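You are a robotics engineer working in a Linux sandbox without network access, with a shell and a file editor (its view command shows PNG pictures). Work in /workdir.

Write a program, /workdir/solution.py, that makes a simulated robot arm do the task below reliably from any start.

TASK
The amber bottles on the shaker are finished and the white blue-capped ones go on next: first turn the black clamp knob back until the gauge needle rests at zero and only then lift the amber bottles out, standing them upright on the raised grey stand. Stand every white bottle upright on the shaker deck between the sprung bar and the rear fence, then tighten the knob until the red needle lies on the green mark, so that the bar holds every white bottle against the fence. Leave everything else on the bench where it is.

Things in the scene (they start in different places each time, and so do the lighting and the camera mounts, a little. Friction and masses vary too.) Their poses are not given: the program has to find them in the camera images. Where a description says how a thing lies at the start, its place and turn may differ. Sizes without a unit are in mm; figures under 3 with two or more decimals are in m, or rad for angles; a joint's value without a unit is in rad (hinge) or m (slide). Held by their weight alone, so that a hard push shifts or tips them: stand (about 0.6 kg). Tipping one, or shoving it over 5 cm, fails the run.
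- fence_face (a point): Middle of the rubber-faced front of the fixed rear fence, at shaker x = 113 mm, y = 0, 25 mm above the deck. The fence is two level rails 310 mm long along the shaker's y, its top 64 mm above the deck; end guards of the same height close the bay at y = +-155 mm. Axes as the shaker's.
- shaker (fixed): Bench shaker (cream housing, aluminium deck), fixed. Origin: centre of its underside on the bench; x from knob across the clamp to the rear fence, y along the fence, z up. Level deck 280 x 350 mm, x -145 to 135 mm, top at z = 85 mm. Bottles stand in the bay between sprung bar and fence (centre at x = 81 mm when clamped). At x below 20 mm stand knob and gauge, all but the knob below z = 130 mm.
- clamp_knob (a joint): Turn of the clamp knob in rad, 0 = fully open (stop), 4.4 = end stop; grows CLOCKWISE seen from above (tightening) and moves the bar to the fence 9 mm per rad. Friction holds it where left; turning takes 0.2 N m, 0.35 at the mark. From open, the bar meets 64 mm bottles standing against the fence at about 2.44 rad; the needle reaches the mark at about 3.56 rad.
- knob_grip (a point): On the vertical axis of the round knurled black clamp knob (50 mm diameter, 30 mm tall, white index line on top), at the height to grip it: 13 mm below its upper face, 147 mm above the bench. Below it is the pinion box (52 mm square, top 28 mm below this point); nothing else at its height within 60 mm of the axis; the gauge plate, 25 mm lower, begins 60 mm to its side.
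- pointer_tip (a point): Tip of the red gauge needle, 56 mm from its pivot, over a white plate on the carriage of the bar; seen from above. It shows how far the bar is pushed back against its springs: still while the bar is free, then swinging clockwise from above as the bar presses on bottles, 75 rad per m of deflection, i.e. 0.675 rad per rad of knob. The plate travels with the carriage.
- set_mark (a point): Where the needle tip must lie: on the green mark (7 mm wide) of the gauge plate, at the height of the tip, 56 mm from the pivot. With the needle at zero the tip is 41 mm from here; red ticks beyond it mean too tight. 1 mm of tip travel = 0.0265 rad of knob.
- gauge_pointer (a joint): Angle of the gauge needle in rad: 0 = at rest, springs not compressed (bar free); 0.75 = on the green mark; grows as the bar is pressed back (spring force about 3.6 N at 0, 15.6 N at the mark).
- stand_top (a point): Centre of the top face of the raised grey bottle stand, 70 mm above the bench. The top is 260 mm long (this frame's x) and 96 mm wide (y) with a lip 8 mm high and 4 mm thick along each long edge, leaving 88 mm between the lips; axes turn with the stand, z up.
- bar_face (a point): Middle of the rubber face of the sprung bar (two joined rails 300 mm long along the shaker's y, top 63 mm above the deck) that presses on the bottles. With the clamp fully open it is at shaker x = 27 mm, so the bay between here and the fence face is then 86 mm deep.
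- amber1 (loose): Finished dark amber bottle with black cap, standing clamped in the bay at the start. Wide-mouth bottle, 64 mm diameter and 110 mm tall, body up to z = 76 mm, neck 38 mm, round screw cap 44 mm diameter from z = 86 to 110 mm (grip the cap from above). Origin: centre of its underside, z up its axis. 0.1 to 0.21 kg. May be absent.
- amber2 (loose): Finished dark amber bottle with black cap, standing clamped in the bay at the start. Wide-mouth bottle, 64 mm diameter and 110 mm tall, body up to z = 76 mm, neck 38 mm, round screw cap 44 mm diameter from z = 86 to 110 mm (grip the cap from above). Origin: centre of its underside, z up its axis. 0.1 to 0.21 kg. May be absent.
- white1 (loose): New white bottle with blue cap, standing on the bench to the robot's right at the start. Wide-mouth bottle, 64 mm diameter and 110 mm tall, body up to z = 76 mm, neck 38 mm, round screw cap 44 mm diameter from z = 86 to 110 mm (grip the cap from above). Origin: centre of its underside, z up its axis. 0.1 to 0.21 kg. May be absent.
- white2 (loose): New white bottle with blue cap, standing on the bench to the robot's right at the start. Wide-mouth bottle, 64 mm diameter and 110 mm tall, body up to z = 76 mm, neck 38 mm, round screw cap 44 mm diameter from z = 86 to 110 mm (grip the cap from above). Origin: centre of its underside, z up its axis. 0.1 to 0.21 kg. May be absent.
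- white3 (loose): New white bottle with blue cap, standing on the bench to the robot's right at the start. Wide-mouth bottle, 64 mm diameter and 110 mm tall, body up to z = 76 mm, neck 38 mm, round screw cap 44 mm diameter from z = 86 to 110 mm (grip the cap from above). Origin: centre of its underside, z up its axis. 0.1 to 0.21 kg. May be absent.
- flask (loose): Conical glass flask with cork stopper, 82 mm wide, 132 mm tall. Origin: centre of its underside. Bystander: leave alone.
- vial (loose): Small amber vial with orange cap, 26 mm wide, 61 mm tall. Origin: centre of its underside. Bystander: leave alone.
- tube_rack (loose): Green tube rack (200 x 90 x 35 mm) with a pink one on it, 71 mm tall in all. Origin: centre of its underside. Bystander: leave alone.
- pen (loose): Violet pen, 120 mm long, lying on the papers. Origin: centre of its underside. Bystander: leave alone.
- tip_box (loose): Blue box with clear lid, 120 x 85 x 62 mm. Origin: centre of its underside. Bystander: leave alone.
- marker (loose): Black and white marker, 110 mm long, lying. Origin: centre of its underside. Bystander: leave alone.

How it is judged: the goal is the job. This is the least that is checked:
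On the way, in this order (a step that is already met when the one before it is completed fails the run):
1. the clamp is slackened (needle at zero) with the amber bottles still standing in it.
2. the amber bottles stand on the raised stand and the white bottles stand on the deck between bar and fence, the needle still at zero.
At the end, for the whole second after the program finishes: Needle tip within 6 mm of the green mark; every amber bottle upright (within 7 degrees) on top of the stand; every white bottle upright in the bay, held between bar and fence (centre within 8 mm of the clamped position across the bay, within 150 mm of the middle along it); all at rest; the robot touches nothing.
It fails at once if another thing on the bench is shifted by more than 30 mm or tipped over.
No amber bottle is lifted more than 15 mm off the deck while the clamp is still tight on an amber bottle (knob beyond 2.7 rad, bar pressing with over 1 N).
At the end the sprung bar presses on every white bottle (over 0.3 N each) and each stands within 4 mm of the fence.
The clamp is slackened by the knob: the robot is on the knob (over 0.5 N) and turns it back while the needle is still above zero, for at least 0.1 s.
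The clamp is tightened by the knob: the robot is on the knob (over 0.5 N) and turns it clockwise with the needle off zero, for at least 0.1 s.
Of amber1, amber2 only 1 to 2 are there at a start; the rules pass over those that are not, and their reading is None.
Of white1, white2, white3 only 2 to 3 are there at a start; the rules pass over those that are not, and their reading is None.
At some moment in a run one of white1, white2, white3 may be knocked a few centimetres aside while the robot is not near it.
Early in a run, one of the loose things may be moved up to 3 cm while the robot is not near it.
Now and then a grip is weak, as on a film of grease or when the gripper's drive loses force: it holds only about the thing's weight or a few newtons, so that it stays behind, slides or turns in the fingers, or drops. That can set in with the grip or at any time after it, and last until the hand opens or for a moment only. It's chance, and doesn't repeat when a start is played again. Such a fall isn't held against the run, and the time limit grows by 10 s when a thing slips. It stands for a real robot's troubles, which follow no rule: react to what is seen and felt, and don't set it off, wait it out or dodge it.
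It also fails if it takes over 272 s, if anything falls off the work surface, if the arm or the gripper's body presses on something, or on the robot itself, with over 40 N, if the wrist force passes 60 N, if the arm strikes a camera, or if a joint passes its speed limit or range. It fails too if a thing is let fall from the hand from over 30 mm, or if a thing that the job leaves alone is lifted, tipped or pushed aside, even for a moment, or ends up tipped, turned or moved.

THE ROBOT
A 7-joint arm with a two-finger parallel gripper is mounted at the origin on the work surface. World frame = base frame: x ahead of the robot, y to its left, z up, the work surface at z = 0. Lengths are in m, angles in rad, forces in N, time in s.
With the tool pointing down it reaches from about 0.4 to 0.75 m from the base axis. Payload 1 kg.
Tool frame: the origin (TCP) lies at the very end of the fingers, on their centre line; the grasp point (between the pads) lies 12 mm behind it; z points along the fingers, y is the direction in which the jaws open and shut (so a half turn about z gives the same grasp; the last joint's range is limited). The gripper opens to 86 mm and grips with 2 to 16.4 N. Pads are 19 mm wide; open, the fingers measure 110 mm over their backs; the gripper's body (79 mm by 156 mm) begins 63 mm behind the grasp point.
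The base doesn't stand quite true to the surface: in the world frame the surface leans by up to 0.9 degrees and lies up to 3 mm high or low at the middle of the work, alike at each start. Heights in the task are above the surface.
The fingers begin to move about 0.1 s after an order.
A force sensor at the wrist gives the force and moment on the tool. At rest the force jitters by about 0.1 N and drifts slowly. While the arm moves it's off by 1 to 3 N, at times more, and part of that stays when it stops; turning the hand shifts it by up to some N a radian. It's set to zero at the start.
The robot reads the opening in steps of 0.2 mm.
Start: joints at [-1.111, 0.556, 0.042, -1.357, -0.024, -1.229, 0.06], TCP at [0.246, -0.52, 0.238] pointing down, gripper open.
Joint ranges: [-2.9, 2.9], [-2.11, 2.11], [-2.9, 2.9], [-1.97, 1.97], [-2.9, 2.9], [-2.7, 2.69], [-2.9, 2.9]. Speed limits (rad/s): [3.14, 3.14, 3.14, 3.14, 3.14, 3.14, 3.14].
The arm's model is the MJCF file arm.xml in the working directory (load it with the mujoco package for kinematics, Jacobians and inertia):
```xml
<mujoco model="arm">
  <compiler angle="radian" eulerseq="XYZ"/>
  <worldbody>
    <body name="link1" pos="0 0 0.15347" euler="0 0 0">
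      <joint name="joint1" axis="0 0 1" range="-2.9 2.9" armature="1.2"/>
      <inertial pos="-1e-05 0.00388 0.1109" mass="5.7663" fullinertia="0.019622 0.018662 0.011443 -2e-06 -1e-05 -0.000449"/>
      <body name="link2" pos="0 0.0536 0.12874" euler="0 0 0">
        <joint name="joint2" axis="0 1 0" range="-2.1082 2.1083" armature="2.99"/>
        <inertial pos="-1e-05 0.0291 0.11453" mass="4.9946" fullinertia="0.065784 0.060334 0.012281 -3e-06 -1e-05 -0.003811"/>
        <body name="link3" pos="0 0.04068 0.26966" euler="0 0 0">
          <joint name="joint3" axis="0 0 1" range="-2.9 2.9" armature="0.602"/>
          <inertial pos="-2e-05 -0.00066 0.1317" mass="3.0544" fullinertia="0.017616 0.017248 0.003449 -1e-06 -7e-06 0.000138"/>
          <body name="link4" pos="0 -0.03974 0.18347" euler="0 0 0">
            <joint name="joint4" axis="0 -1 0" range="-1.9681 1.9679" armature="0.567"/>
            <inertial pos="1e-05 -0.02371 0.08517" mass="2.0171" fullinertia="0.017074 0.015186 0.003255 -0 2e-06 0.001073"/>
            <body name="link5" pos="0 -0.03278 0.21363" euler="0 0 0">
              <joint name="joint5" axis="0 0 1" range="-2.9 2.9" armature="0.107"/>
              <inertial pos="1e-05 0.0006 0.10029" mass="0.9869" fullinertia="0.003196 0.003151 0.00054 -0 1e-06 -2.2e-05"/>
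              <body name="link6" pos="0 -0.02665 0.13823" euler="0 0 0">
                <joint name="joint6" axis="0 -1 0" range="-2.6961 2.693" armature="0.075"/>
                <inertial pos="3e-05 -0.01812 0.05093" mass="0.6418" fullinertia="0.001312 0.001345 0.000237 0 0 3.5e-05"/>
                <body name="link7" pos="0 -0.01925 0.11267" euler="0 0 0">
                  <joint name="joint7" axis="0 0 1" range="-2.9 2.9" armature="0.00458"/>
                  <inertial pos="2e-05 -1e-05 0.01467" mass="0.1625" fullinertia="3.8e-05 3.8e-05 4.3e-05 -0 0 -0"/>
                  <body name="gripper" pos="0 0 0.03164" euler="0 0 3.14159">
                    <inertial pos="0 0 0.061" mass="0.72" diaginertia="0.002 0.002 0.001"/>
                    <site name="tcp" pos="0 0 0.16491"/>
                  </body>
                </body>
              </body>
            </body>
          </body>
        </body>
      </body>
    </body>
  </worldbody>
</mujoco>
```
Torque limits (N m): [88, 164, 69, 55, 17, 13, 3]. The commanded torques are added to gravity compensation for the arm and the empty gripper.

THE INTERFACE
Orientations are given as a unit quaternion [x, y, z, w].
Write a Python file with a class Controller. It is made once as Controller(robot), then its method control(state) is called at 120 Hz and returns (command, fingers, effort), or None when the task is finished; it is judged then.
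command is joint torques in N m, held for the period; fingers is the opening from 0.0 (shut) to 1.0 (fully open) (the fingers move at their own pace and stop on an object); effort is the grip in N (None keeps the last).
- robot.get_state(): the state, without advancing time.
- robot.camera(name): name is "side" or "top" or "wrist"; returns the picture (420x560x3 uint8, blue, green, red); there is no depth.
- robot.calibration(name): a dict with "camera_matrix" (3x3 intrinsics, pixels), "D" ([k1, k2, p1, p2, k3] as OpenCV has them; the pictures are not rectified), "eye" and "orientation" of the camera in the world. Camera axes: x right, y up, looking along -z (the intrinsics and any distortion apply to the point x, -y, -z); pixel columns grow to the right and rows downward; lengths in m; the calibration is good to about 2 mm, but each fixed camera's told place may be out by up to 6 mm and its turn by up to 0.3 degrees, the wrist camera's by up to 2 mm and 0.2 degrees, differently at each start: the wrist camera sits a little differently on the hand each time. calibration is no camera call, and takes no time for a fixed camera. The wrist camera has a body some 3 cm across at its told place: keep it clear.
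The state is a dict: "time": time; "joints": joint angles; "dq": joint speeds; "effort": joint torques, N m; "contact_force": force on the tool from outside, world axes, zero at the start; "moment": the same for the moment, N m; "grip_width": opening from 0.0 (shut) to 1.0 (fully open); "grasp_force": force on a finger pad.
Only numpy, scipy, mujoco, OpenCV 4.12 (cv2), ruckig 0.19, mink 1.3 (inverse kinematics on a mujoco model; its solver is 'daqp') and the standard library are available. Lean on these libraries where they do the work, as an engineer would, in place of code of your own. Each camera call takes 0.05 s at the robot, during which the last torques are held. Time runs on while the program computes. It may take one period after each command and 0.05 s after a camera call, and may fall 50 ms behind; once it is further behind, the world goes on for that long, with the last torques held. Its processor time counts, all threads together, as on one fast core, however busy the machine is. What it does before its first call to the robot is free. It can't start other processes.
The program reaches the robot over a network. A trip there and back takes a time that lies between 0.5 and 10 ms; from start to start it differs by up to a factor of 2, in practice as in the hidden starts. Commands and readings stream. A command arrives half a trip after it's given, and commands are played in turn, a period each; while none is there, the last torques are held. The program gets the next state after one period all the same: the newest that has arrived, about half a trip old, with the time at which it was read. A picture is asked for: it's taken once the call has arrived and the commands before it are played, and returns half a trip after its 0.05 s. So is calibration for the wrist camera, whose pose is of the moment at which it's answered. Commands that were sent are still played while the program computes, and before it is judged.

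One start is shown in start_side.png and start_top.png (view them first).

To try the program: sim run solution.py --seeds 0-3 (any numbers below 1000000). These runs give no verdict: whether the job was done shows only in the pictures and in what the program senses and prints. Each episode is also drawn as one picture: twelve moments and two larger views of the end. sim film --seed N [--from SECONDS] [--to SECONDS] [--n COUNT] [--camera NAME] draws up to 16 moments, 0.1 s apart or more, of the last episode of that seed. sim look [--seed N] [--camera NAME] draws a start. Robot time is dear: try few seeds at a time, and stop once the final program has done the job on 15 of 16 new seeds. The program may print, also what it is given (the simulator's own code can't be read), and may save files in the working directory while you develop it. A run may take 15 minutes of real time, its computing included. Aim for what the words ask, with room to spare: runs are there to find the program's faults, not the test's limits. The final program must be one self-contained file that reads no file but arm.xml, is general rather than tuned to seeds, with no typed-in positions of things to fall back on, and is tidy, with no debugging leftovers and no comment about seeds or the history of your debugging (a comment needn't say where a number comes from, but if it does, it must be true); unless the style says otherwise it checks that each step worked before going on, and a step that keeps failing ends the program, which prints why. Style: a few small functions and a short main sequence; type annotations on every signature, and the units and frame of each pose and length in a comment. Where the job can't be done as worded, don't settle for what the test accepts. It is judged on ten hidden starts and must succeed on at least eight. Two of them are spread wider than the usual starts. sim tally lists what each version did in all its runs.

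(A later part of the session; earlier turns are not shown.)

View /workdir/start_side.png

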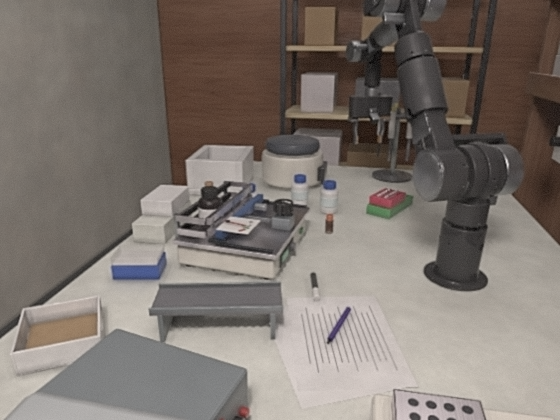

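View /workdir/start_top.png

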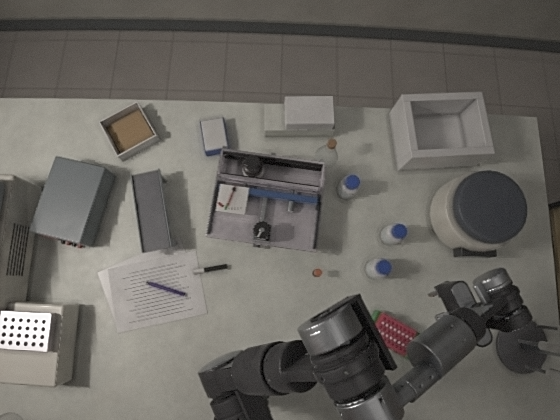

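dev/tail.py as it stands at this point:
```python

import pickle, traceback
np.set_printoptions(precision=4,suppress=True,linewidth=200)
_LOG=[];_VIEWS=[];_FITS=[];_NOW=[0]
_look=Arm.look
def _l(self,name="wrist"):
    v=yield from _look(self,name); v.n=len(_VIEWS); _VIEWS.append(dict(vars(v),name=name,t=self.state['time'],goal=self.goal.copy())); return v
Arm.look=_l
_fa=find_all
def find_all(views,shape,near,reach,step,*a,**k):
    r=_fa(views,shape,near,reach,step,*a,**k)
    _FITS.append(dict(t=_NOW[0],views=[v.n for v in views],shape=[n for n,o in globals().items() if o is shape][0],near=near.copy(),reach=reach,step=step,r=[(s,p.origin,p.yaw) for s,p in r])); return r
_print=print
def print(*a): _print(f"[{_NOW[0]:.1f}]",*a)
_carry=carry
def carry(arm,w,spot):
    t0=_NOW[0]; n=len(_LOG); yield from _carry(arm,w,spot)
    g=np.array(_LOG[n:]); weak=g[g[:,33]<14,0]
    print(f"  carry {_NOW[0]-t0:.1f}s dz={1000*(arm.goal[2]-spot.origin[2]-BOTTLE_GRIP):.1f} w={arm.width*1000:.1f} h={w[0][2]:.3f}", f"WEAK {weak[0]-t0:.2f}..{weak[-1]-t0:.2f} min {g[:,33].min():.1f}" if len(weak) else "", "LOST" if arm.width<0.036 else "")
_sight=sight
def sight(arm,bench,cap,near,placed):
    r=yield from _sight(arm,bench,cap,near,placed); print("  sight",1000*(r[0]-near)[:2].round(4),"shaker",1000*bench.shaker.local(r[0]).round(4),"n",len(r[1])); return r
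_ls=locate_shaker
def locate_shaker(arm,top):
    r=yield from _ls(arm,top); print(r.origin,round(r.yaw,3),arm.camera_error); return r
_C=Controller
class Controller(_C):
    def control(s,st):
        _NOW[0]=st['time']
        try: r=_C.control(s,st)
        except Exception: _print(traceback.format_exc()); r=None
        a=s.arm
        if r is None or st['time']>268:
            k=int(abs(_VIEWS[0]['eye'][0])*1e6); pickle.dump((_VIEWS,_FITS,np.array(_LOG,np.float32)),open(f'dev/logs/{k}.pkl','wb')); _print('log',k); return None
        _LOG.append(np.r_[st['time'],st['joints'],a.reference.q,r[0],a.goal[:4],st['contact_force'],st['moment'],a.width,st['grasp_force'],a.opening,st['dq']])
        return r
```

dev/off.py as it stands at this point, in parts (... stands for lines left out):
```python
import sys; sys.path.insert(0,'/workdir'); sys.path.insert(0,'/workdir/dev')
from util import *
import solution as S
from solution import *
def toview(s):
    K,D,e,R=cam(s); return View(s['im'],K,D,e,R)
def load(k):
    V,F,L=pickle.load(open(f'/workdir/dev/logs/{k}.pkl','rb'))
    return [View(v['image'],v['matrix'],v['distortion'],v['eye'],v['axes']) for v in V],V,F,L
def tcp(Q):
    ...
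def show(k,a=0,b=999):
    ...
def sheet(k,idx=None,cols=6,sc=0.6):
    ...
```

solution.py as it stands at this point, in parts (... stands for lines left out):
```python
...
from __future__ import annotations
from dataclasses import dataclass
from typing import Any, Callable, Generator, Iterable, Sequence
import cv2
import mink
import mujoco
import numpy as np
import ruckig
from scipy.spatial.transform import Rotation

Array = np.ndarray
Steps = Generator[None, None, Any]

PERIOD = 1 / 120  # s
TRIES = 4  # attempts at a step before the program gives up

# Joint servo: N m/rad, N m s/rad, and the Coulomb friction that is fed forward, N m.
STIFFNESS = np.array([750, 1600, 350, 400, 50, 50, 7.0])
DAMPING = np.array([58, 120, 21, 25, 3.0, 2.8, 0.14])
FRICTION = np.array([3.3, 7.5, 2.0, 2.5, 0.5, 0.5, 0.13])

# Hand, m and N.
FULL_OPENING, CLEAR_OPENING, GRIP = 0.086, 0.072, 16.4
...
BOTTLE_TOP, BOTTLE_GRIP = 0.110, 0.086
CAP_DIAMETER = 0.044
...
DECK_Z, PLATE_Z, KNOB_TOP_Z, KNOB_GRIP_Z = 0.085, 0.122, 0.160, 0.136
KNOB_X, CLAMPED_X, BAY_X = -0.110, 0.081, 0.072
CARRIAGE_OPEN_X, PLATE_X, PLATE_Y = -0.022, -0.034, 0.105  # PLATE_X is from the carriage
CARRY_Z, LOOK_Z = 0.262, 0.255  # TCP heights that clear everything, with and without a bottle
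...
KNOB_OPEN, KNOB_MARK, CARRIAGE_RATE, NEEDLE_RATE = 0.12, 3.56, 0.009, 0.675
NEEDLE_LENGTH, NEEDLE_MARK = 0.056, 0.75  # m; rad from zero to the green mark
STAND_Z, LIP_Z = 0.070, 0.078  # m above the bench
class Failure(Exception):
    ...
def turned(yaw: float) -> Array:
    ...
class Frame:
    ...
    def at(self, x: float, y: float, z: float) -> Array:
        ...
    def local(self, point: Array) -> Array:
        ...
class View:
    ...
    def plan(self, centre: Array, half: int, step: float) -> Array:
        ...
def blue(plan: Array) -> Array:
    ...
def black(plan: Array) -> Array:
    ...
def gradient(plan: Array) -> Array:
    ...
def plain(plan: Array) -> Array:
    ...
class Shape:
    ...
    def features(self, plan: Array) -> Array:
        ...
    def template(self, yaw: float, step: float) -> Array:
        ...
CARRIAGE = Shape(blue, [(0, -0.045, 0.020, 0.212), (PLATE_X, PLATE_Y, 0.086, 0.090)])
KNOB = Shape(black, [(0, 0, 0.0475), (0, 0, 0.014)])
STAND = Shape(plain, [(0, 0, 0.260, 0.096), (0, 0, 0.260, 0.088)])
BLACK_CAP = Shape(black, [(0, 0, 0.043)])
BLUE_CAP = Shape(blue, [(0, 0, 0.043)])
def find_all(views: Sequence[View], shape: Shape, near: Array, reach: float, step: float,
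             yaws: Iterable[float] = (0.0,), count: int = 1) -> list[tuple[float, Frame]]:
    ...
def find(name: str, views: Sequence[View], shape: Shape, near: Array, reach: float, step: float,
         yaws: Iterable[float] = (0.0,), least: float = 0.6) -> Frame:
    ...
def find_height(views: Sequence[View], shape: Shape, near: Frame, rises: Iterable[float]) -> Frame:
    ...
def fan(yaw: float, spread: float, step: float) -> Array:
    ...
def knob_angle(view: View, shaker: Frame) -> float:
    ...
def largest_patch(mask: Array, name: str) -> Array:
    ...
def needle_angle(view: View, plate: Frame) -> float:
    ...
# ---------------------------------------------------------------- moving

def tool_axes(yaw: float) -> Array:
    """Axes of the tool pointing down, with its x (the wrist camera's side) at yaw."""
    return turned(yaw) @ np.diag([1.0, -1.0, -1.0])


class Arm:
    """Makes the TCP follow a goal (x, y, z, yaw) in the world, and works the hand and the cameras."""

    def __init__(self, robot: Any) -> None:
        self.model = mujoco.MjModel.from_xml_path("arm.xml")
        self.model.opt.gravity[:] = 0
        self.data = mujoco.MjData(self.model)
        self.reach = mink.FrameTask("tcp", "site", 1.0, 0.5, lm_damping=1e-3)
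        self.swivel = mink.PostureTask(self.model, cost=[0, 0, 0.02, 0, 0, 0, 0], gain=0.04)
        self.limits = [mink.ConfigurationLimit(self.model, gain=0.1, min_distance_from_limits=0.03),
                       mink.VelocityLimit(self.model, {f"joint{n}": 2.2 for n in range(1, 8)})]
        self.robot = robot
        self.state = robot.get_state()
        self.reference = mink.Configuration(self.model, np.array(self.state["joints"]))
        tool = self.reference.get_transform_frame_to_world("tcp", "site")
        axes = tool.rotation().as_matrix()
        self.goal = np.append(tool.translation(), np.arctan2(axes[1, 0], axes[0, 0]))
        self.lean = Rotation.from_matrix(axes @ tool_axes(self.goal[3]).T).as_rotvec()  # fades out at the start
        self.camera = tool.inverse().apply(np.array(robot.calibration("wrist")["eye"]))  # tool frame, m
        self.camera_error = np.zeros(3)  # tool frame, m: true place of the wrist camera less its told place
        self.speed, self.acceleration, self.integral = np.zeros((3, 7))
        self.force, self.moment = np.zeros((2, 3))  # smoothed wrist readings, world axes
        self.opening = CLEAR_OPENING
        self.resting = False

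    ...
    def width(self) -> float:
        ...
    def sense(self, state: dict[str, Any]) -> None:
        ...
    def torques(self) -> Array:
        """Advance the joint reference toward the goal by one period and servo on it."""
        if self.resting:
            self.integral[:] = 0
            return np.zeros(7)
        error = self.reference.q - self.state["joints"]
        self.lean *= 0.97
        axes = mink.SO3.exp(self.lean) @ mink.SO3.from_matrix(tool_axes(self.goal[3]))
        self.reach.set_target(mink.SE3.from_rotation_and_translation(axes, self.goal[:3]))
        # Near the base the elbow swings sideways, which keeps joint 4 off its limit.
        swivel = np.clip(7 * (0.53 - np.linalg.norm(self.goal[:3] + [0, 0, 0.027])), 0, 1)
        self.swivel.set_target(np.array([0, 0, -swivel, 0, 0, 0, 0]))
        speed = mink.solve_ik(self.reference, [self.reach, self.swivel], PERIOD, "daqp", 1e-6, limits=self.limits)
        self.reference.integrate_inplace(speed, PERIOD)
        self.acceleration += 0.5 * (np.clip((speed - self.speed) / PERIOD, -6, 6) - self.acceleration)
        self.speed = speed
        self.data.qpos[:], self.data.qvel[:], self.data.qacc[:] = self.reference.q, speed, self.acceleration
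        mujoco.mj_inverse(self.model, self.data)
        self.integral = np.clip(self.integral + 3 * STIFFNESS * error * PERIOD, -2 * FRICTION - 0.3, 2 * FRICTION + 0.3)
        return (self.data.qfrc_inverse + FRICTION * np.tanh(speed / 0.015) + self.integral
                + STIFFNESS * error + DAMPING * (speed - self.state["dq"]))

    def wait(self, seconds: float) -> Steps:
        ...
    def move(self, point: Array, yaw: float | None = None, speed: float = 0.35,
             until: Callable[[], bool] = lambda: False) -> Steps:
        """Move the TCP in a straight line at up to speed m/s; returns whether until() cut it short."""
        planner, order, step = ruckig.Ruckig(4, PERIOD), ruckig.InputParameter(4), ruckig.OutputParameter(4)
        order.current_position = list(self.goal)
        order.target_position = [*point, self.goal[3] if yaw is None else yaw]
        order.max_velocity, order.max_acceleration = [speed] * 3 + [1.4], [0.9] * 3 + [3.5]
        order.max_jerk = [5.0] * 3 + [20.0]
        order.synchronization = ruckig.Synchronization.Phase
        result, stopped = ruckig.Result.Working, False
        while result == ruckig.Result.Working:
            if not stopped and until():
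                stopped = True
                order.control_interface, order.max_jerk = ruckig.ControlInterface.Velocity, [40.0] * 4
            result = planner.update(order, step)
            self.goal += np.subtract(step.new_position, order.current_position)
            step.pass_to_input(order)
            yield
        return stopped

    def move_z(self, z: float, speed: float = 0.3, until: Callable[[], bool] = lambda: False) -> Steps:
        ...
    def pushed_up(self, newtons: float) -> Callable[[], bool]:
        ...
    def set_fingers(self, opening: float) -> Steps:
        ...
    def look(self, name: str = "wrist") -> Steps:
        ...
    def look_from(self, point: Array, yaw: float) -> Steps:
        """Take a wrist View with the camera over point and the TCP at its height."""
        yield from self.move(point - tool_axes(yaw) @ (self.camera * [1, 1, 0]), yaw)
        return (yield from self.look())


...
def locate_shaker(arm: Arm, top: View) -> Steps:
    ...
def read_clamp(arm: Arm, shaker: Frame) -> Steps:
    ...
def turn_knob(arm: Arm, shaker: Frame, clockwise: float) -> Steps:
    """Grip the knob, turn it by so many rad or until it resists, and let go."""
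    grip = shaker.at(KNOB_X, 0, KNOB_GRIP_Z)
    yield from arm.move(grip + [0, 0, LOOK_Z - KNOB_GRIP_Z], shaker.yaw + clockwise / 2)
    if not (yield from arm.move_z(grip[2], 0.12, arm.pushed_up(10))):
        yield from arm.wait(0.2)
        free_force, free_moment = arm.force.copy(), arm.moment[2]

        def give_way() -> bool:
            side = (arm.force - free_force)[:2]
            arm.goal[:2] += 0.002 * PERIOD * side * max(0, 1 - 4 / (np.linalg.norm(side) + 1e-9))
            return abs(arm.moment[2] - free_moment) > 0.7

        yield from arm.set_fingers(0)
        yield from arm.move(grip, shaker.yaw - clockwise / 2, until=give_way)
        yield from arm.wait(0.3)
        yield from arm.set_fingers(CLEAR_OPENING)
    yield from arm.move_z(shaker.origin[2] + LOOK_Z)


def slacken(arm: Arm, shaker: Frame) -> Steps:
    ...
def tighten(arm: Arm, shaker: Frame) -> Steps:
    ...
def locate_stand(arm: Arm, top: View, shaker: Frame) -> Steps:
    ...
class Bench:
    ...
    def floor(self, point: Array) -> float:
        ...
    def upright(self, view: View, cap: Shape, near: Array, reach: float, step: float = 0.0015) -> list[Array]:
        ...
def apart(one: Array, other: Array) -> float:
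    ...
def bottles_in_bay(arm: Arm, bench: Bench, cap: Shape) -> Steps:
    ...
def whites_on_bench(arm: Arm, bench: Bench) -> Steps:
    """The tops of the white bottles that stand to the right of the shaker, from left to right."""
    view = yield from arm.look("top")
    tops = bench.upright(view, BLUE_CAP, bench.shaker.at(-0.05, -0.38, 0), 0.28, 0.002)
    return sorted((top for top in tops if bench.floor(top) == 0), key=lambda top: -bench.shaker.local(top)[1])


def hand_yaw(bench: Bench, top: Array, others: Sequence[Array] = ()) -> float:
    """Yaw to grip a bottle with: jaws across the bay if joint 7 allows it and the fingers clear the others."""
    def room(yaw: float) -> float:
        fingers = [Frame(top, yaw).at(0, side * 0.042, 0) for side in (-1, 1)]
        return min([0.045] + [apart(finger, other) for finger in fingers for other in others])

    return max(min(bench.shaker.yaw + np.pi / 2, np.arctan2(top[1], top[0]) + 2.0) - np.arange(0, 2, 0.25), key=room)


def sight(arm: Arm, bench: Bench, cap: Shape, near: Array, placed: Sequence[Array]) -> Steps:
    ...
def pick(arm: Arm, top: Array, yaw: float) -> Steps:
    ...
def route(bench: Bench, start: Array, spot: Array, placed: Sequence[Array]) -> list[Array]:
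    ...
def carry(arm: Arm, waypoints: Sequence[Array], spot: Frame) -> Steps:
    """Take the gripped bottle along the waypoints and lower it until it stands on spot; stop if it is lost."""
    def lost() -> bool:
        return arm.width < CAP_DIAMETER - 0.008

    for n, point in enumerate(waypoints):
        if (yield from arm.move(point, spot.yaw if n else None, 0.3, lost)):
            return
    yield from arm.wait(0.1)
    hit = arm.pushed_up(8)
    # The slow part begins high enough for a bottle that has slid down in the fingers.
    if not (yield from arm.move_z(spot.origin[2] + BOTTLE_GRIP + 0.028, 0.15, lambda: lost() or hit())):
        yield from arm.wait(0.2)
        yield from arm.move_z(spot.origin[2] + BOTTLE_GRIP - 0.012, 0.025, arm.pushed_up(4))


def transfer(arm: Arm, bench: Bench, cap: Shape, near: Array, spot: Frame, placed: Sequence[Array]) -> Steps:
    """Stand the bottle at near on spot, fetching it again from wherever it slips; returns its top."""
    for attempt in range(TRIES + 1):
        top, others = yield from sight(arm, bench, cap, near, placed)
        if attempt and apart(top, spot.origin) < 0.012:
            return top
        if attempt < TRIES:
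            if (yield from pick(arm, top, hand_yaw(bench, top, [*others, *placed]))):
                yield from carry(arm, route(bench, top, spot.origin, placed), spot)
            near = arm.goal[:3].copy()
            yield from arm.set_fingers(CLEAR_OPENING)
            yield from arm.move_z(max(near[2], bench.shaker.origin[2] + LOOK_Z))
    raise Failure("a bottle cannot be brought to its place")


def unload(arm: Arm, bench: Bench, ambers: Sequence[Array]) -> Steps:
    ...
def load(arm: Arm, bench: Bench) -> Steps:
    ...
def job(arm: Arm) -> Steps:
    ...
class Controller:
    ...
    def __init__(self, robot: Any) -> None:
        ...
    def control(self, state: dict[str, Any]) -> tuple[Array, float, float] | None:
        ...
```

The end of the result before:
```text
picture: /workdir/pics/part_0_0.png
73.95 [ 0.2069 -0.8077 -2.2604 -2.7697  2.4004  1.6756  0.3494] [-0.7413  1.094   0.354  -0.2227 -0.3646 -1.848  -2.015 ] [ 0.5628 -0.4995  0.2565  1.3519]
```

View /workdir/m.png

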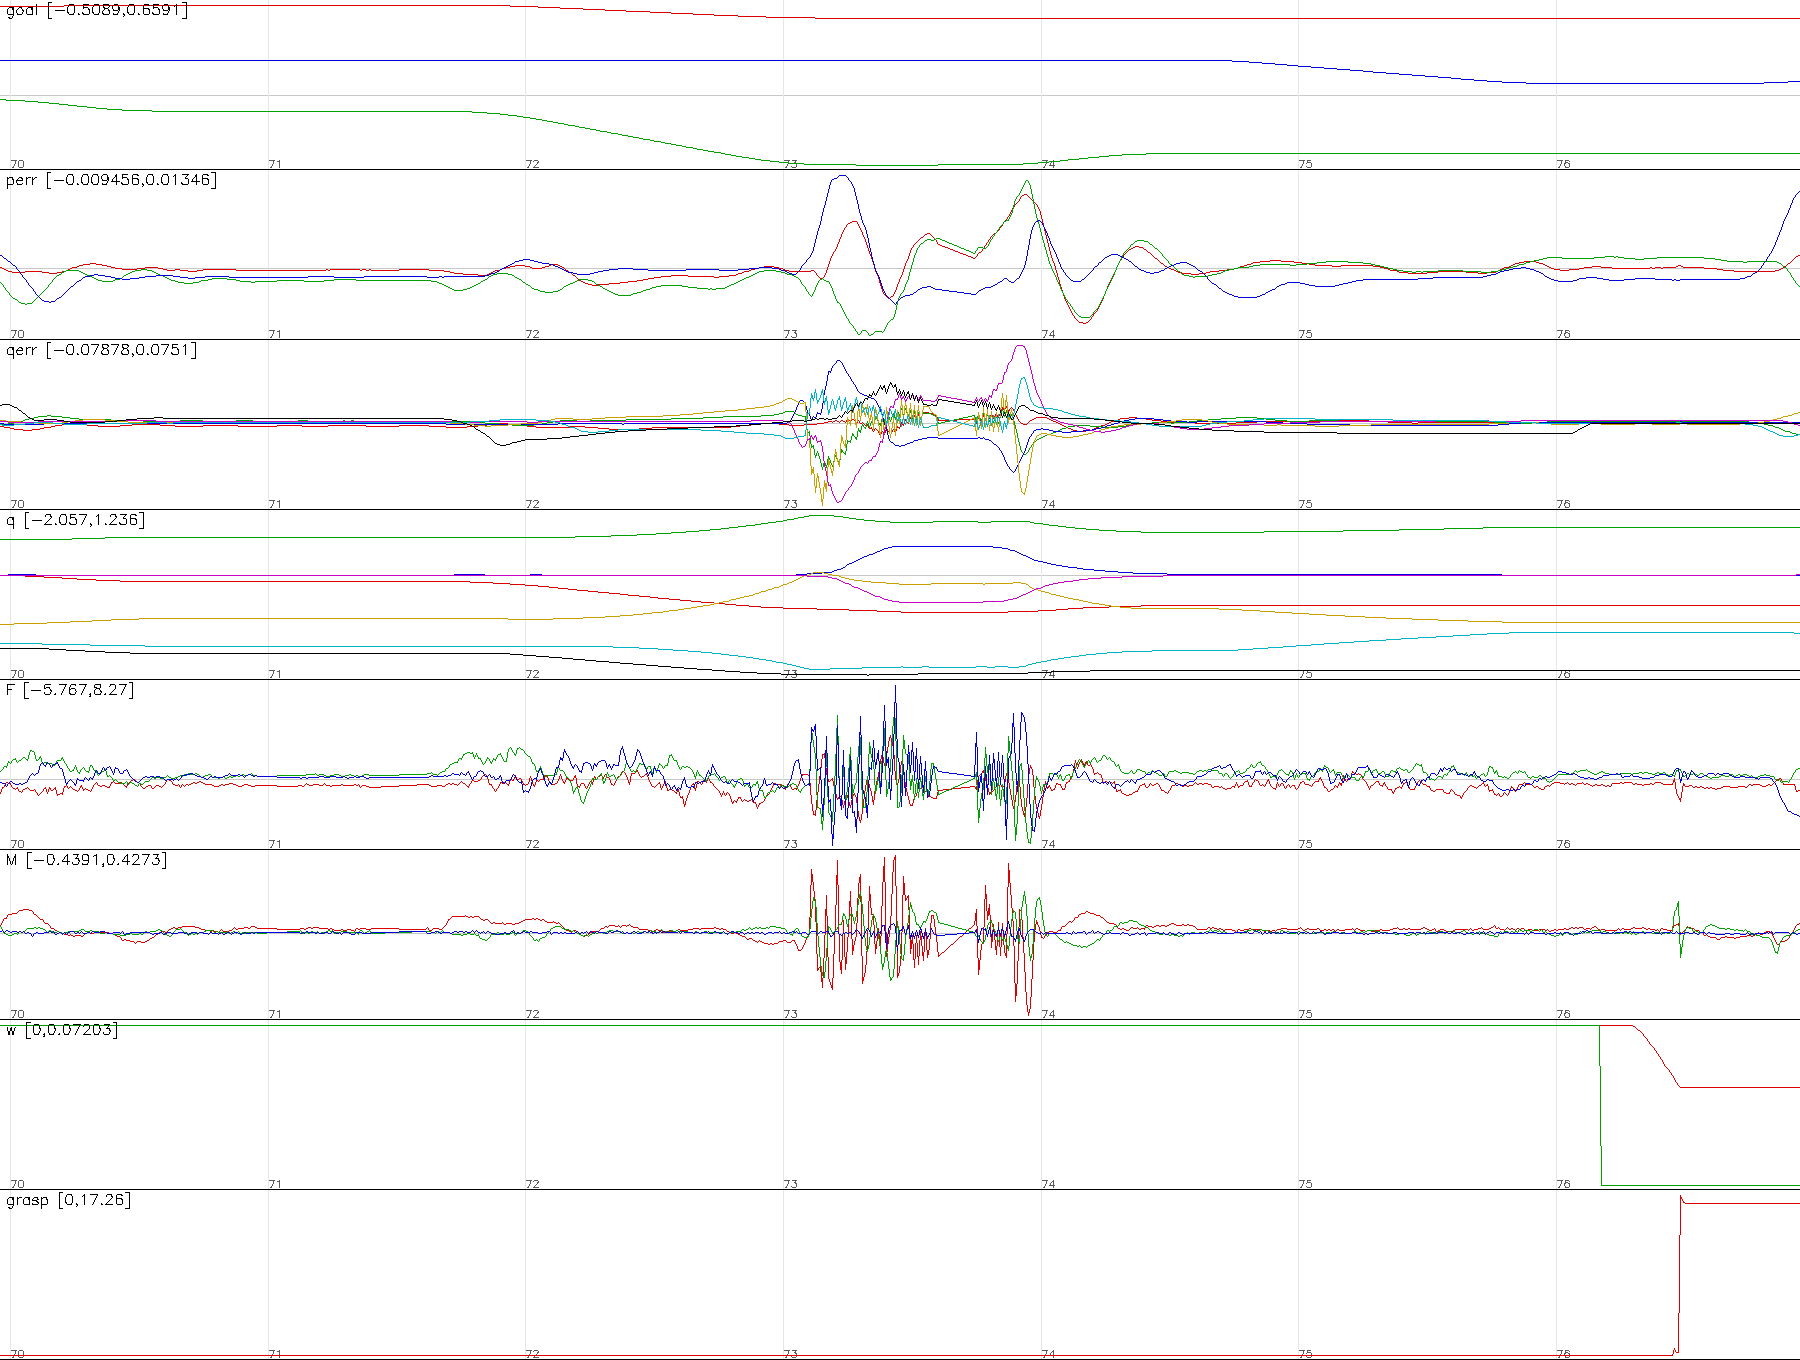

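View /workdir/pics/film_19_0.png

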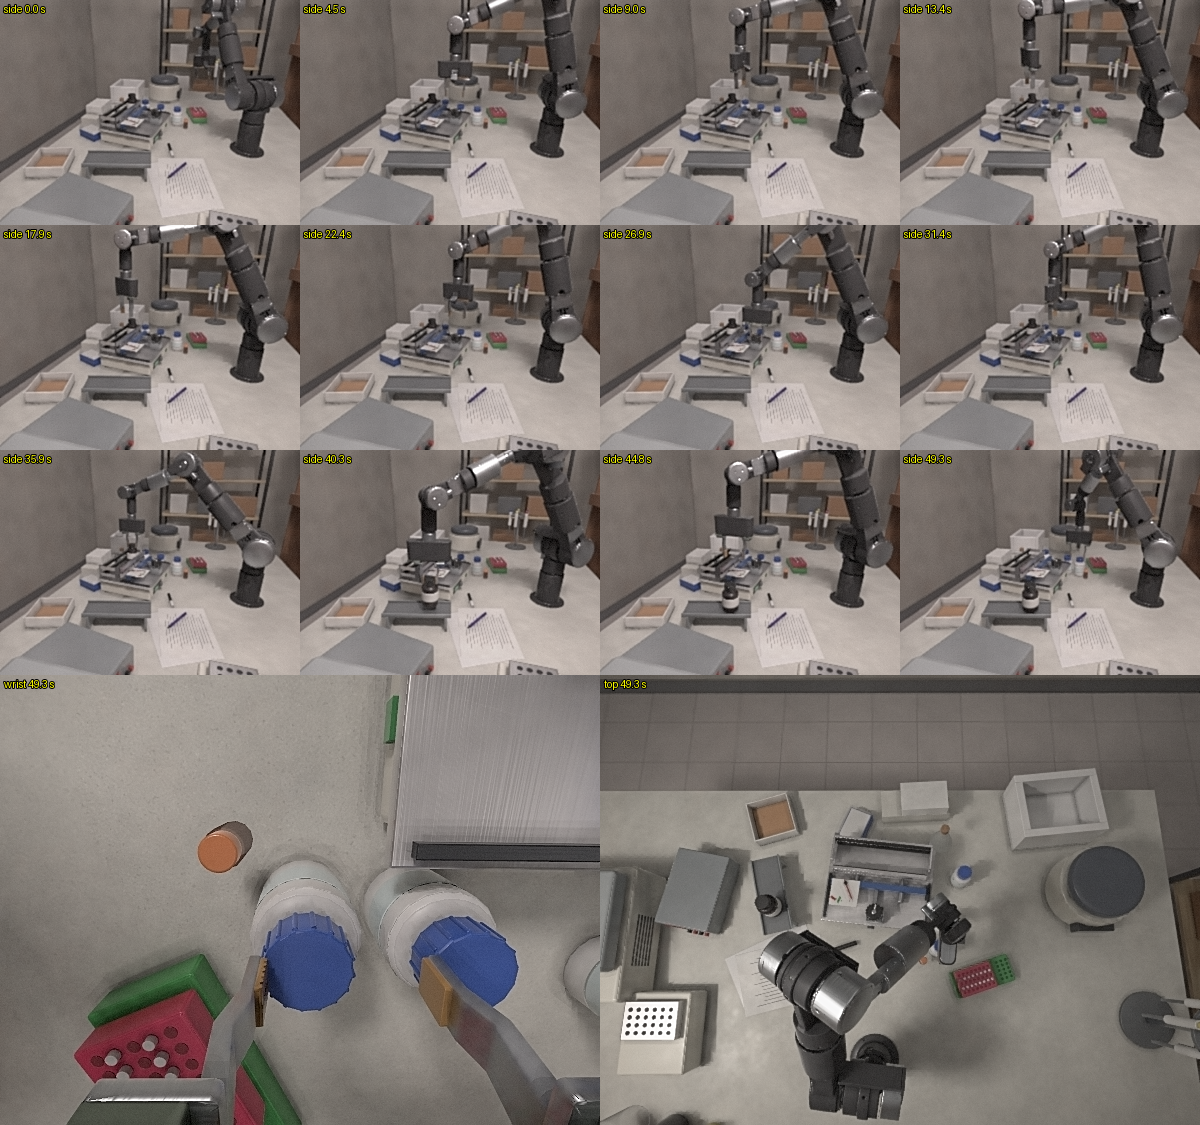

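```bash
cd /workdir; sim film --seed 0 --from 46.2 --to 49.2 --n 16 --camera wrist
```

```text
picture: /workdir/pics/part_1_0.png
```

View /workdir/pics/part_1_0.png

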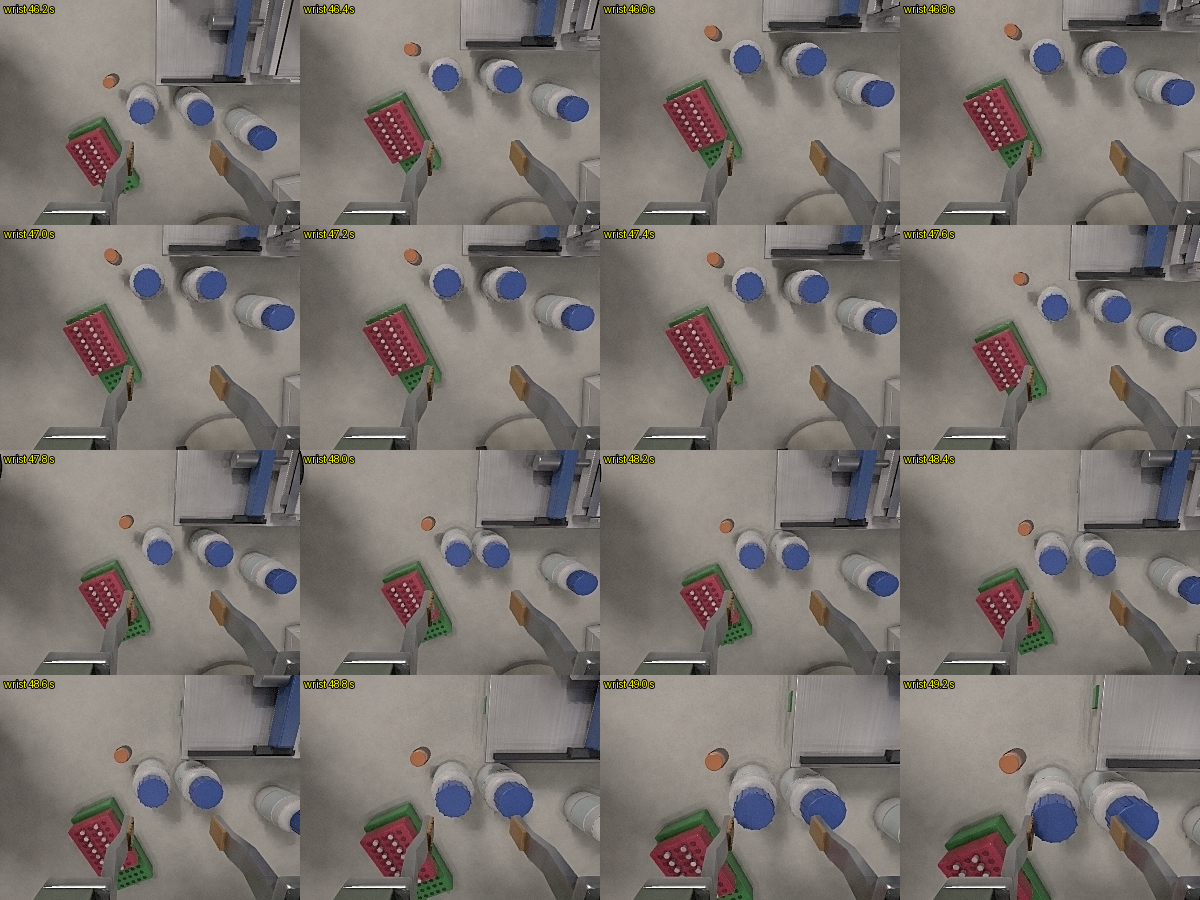

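```bash
cd /workdir; python - <<'E'
s=open('solution.py').read()
def rep(a,b):
    global s
    assert s.count(a)==1,a
    s=s.replace(a,b)
rep("""        self.data = mujoco.MjData(self.model)
        self.reach = mink.FrameTask("tcp", "site", 1.0, 0.5, lm_damping=1e-3)
        self.swivel = mink.PostureTask(self.model, cost=[0, 0, 0.02, 0, 0, 0, 0], gain=0.04)
""","""        self.model.joint("joint4").range[1] = -0.22  # keeps the elbow from straightening
        self.data = mujoco.MjData(self.model)
        self.reach = mink.FrameTask("tcp", "site", 1.0, 0.15)
        self.swivel = mink.PostureTask(self.model, cost=[0, 0, 0.1, 0, 0, 0, 0], gain=0.04)
""")
rep("np.clip(7 * (0.53 - np.linalg.norm(self.goal[:3] + [0, 0, 0.027])), 0, 1)","np.clip(7 * (0.53 - stretch(self.goal[:3])), 0, 1)")
rep('''class Arm:
''','''def stretch(tcp: Array) -> float:
    """Distance from the shoulder to the wrist with the tool pointing down at tcp; 0.805 m at most."""
    return float(np.linalg.norm(tcp + [0, 0, 0.027]))


class Arm:
''')
rep("""                order.control_interface, order.max_jerk = ruckig.ControlInterface.Velocity, [40.0] * 4
""","""                order.control_interface = ruckig.ControlInterface.Velocity
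                order.max_acceleration, order.max_jerk = [2.5] * 3 + [7.0], [150.0] * 4
""")
rep('''        """Take a wrist View with the camera over point and the TCP at its height."""
        yield from self.move(point - tool_axes(yaw) @ (self.camera * [1, 1, 0]), yaw)
''','''        """Take a wrist View with the camera over point and the TCP at its height, turning outward if reach demands."""
        for yaw in np.linspace(yaw, np.arctan2(point[1], point[0]), 8):
            tcp = point - tool_axes(yaw) @ (self.camera * [1, 1, 0])
            if stretch(tcp) < 0.75:
                break
        yield from self.move(tcp, yaw)
''')
rep("""    if not (yield from arm.move_z(grip[2], 0.12, arm.pushed_up(10))):
""","""    yield from arm.move_z(grip[2] + 0.04)
    yield from arm.wait(0.15)
    if not (yield from arm.move_z(grip[2], FEELING_SPEED, arm.pushed_up(7))):
""")
rep("TRIES = 4  # attempts at a step before the program gives up\n","TRIES = 5  # attempts at a step before the program gives up\nFEELING_SPEED = 0.06  # m/s, wherever something might be in the way\n")
a=s.index("def hand_yaw"); b=s.index("def sight")
s=s[:a]+'''def finger_room(grip: Frame, others: Sequence[Array]) -> float:
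    """Level distance from the open fingers to the nearest axis of another bottle; 45 mm is ample."""
    return min([0.045] + [apart(grip.at(0, side * 0.042, 0), other) for side in (-1, 1) for other in others])


def hand_yaw(bench: Bench, top: Array, others: Sequence[Array] = ()) -> float:
    """Yaw to grip a bottle with: jaws across the bay if joint 7 allows it and the fingers clear the others."""
    best = min(bench.shaker.yaw + np.pi / 2, np.arctan2(top[1], top[0]) + 2.0)
    return max(best - np.arange(0, 2.6, 0.25), key=lambda yaw: finger_room(Frame(top, yaw), others))


'''+s[b:]
a=s.index("def pick"); b=s.index("def route")
s=s[:a]+'''def pick(arm: Arm, bench: Bench, cap: Shape, grip: Frame) -> Steps:
    """Grip the bottle whose top is at grip, unless a last look shows a change; returns whether it is held."""
    top = grip.origin
    yield from arm.move(np.append(top[:2], arm.goal[2]), grip.yaw)
    yield from arm.move_z(top[2] + 0.04)
    tops = bench.upright((yield from arm.look()), cap, top, 0.09)
    if not tops or apart(tops[0], top) > 0.007 or finger_room(grip, tops[1:]) < 0.036:
        return False
    if (yield from arm.move_z(top[2] - BOTTLE_TOP + BOTTLE_GRIP, FEELING_SPEED, arm.pushed_up(7))):
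        return False
    yield from arm.wait(0.15)
    yield from arm.set_fingers(0)
    return abs(arm.width - CAP_DIAMETER) < 0.005


'''+s[b:]
rep("pick(arm, top, hand_yaw(bench, top, [*others, *placed]))","pick(arm, bench, cap, Frame(top, hand_yaw(bench, top, [*others, *placed])))")
rep("BOTTLE_GRIP + 0.028, 0.15, lambda","BOTTLE_GRIP + 0.028, FEELING_SPEED, lambda")
open('solution.py','w').write(s)
t=open('dev/tail.py').read()
t=t.replace("_sight=sight","""_pick=pick
def pick(arm,bench,cap,grip):
    r=yield from _pick(arm,bench,cap,grip)
    if not r: print("  PICK REFUSED",arm.goal,arm.width)
    return r
_sight=sight""")
open('dev/tail.py','w').write(t)
E
cd dev; sed -i 's/^def load(k):/def getlog(k):/; s/=load(k)/=getlog(k)/' off.py
cat > kin.py <<'E'
from off import *
import os; os.chdir('/workdir')
class R:
    def get_state(s): return dict(joints=np.array([-1.111,0.556,0.042,-1.357,-0.024,-1.229,0.06]),dq=np.zeros(7))
    def calibration(s,n): return dict(eye=np.array([0.30114536, -0.58296423,  0.37279108]))
a=Arm(R())
def go(p,yaw,speed=0.35):
    V=[];E=[]
    for g in (a.move(np.array(p),yaw,speed),a.wait(0.3)):
      for _ in g:
        a.torques(); V.append(a.speed); E.append(a.reach.compute_error(a.reference))
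    V=np.array(V);E=np.array(E)
    print(p,yaw,'vmax',abs(V).max().round(2),'amax',(abs(np.diff(V,axis=0)).max()*120).round(1),'perr mm',(np.linalg.norm(E[:,:3],axis=1).max()*1000).round(1),'deg',np.degrees(np.linalg.norm(E[:,3:],axis=1).max()).round(1),a.reference.q.round(2))
go([0.25,-0.5,0.285],-1.1);go([0.45,0.08,0.255],-1.6);go([0.45,0,0.255],1.7);go([0.42,0,0.136],1.9);go([0.42,0,0.136],-1.9);go([0.42,0,0.255],0)
go([0.72,0.1,0.26],1.6);go([0.72,0.1,0.17],1.6);go([0.72,0.1,0.26],1.6);go([0.76,0.1,0.26],1.6);go([0.76,0.1,0.17],1.6);go([0.76,0.1,0.26],1.6);go([0.76,0.25,0.26],1.6);go([0.5,0.35,0.26],1.9)
go([0.3,-0.25,0.26],1.3);go([0.3,-0.25,0.15],1.3);go([0.3,-0.25,0.085],1.3,0.06);go([0.3,-0.25,0.26],1.3,0.3);go([0.3,-0.2,0.26],1.4);go([0.3,-0.2,0.085],1.4,0.1);go([0.3,-0.2,0.26],1.4,0.3);go([0.65,-0.2,0.26],1.6)
E
python kin.py; python -c "
from off import *
show(305257,34,47)"
```

View /workdir/m.png

```text
[0.25, -0.5, 0.285] -1.1 vmax 0.28 amax 1.7 perr mm 0.0 deg 0.0 [-1.06  0.5   0.   -1.32 -0.   -1.32  0.04]
[0.45, 0.08, 0.255] -1.6 vmax 1.31 amax 4.2 perr mm 0.0 deg 0.0 [ 0.23  0.31 -0.01 -1.7   0.   -1.13  1.83]
[0.45, 0, 0.255] 1.7 vmax 1.48 amax 3.7 perr mm 0.0 deg 0.0 [ 0.05  0.3   0.   -1.72 -0.   -1.13 -1.65]
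[0.42, 0, 0.136] 1.9 vmax 1.03 amax 3.4 perr mm 0.0 deg 0.0 [ 0.43  0.58 -0.54 -1.83  0.39 -0.84 -2.2 ]
[0.42, 0, 0.136] -1.9 vmax 1.4 amax 3.6 perr mm 0.0 deg 0.0 [ 0.44  0.59 -0.56 -1.83  0.41 -0.84  1.59]
[0.42, 0, 0.255] 0 vmax 1.22 amax 3.2 perr mm 0.0 deg 0.0 [ 0.2   0.28 -0.17 -1.76  0.05 -1.11  0.01]
[0.72, 0.1, 0.26] 1.6 vmax 1.42 amax 5.6 perr mm 0.0 deg 0.0 [ 0.17  0.98 -0.   -0.49  0.   -1.67 -1.43]
[0.72, 0.1, 0.17] 1.6 vmax 0.59 amax 3.0 perr mm 0.0 deg 0.0 [ 0.17  0.99 -0.   -0.73  0.   -1.42 -1.43]
[0.72, 0.1, 0.26] 1.6 vmax 0.59 amax 3.0 perr mm 0.0 deg 0.0 [ 0.17  0.98  0.   -0.49 -0.   -1.67 -1.43]
[0.76, 0.1, 0.26] 1.6 vmax 1.44 amax 16.3 perr mm 3.7 deg 2.8 [ 0.15  1.09  0.14 -0.25 -0.13 -1.76 -1.42]
[0.76, 0.1, 0.17] 1.6 vmax 1.18 amax 125.1 perr mm 3.5 deg 2.7 [ 0.16  1.15  0.   -0.38 -0.   -1.61 -1.44]
[0.76, 0.1, 0.26] 1.6 vmax 0.73 amax 8.1 perr mm 3.6 deg 2.7 [ 0.15  1.09  0.14 -0.25 -0.13 -1.76 -1.42]
[0.76, 0.25, 0.26] 1.6 vmax 0.4 amax 1.2 perr mm 9.1 deg 7.0 [ 0.3   1.08  0.37 -0.25 -0.35 -1.71 -1.21]
[0.5, 0.35, 0.26] 1.9 vmax 2.2 amax 264.0 perr mm 9.0 deg 6.9 [ 0.65  0.63 -0.   -1.17  0.   -1.34 -1.25]
[0.3, -0.25, 0.26] 1.3 vmax 0.99 amax 5.9 perr mm 0.0 deg 0.0 [-0.36  0.25 -0.32 -1.8   0.09 -1.11 -2.02]
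[0.3, -0.25, 0.15] 1.3 vmax 0.81 amax 2.8 perr mm 0.0 deg 0.0 [-0.14  0.58 -0.7  -1.87  0.48 -0.87 -2.38]
[0.3, -0.25, 0.085] 1.3 vmax 0.35 amax 2.2 perr mm 0.0 deg 0.0 [-0.1   0.84 -0.86 -1.88  0.85 -0.85 -2.71]
[0.3, -0.25, 0.26] 1.3 vmax 1.29 amax 4.1 perr mm 0.0 deg 0.0 [-0.36  0.25 -0.33 -1.8   0.09 -1.11 -2.02]
[0.3, -0.2, 0.26] 1.4 vmax 0.62 amax 3.0 perr mm 0.0 deg 0.0 [-0.11  0.23 -0.48 -1.84  0.12 -1.09 -2.03]
[0.3, -0.2, 0.085] 1.4 vmax 0.68 amax 2.9 perr mm 0.0 deg 0.0 [ 0.08  0.9  -1.   -1.94  0.99 -0.9  -2.85]
[0.3, -0.2, 0.26] 1.4 vmax 1.51 amax 5.8 perr mm 0.0 deg 0.0 [-0.09  0.24 -0.5  -1.84  0.13 -1.09 -2.04]
[0.65, -0.2, 0.26] 1.6 vmax 1.29 amax 5.9 perr mm 0.0 deg 0.0 [-0.26  0.81 -0.   -0.83  0.   -1.5  -1.86]
```

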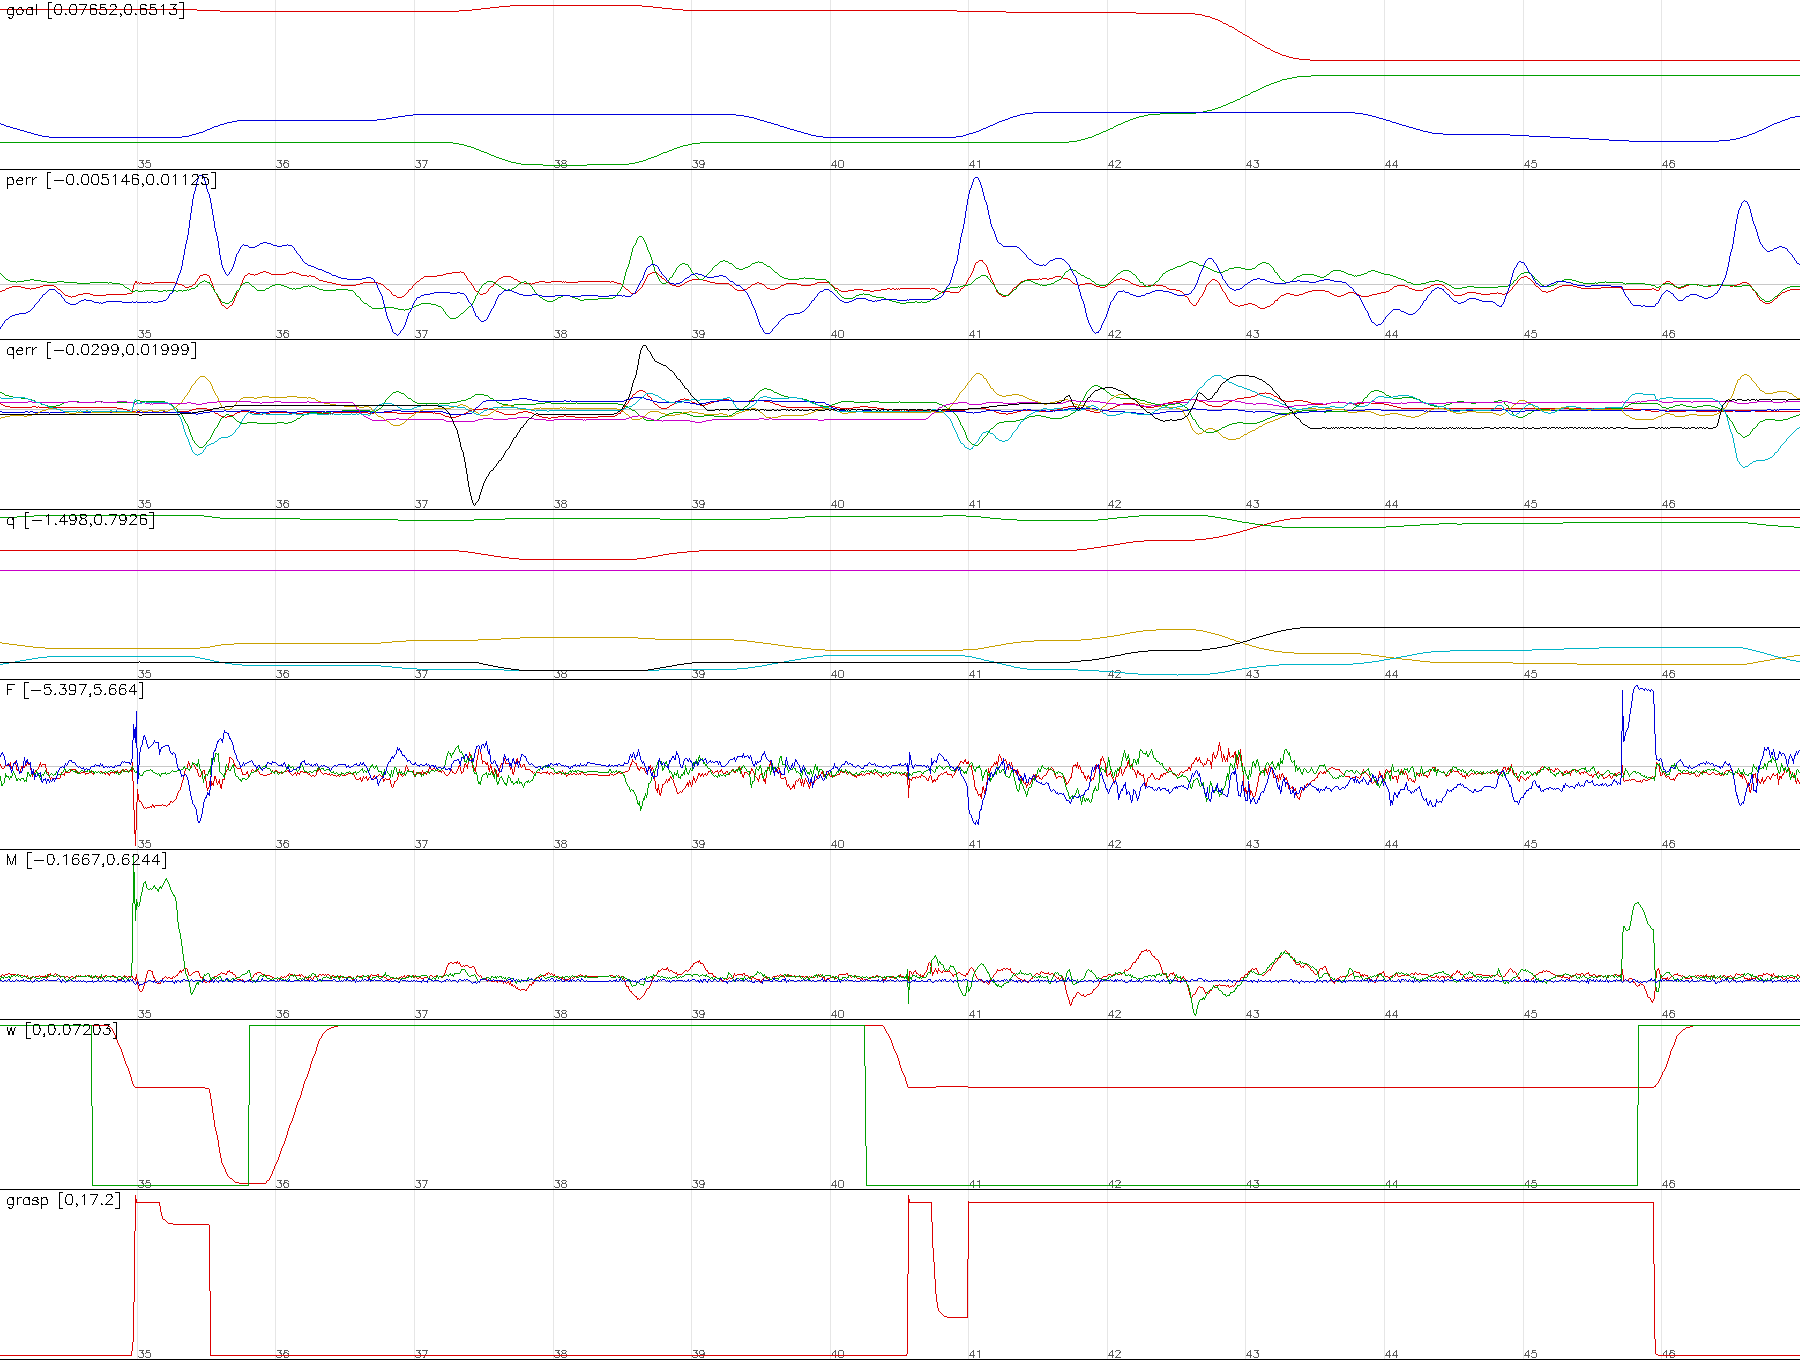

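```bash
cd /workdir/dev; cat > fr.py <<'E'
from off import *
from scipy.ndimage import gaussian_filter1d as gf
m=mujoco.MjModel.from_xml_path('../arm.xml');d=mujoco.MjData(m)
for k in (280763,292223,305257):
    L=getlog(k)[3].astype(float);t=L[:,0];q=L[:,1:8];dq=gf(L[:,35:42],3,axis=0);acc=np.gradient(dq,t,axis=0);tau=np.roll(gf(L[:,15:22],3,axis=0),2,0)
    G=[];I=[]
    for i in range(len(t)):
        d.qpos[:]=q[i];d.qvel[:]=0;d.qacc[:]=0;mujoco.mj_inverse(m,d);g=d.qfrc_inverse.copy();d.qvel[:]=dq[i];d.qacc[:]=acc[i];mujoco.mj_inverse(m,d);G.append(g);I.append(d.qfrc_inverse-g)
    G=np.array(G);I=np.array(I)
    for j in range(7):
        s=(abs(dq[:,j])>0.04)&(L[:,33]<1);sg=np.sign(dq[s,j]);A=np.c_[sg,sg*abs(G[s,j]),dq[s,j],G[s,j],np.ones(s.sum()),I[s,j]];y=(tau-I)[s,j]
        x=np.linalg.lstsq(A,y,rcond=None)[0];print(k,j,x,np.std(A@x-y).round(2),abs(G[s,j]).mean().round(1))
E
python fr.py
```

```text
280763 0 [3.8458 0.     2.2508 0.     0.0011 0.0442] 0.32 0.0
280763 1 [ 9.3919  0.0436  6.446  -0.0049 -0.1473  0.0362] 0.28 26.3
280763 2 [3.7251 0.0474 1.8853 0.0224 0.0464 0.0169] 0.19 1.8
280763 3 [ 2.8663  0.0333  1.3825  0.0016 -0.0127  0.0102] 0.09 9.2
280763 4 [0.9519 0.1365 0.549  0.1072 0.0616 0.0655] 0.02 0.6
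280763 5 [ 0.6858 -0.1429  0.4011 -0.5454 -0.     -0.0148] 0.01 0.0
280763 6 [   0.2164 1185.319     0.1738  749.357    -0.0001    0.1857] 0.0 0.0
292223 0 [ 3.8516  0.      2.279   0.     -0.0099  0.0145] 0.68 0.0
292223 1 [9.2636 0.0425 7.2313 0.0125 0.2824 0.1697] 1.52 30.2
292223 2 [ 3.731  -0.0562  2.2323  0.1658  0.2663 -0.0198] 0.52 2.1
292223 3 [ 1.7037  0.1617  1.1251  0.0466 -0.4582  0.2034] 0.56 9.4
292223 4 [ 1.4018 -0.6684  0.5838 -0.5865 -0.3383 -0.0524] 0.1 0.6
292223 5 [ 0.6838 -1.2891  0.4198 -0.3017 -0.0034 -0.0387] 0.04 0.0
292223 6 [     0.2164 -16354.2566      0.1748 -12156.5104     -0.0011      0.2204] 0.01 0.0
305257 0 [ 3.8592  0.      2.2486  0.     -0.0001  0.06  ] 0.34 0.0
305257 1 [ 9.4084  0.0425  6.4827 -0.0037 -0.131   0.0444] 0.36 29.7
305257 2 [3.6811 0.0191 2.1196 0.0959 0.1856 0.0791] 0.24 2.1
305257 3 [ 2.8467  0.0356  1.3814 -0.0001  0.0009  0.011 ] 0.12 9.4
305257 4 [1.017  0.0271 0.5335 0.0447 0.0231 0.0539] 0.02 0.6
305257 5 [ 0.6848  0.1539  0.4036 -0.3726  0.     -0.0101] 0.01 0.0
305257 6 [    0.2166  4139.1849     0.1735 -1670.3491    -0.         0.1974] 0.0 0.0
```

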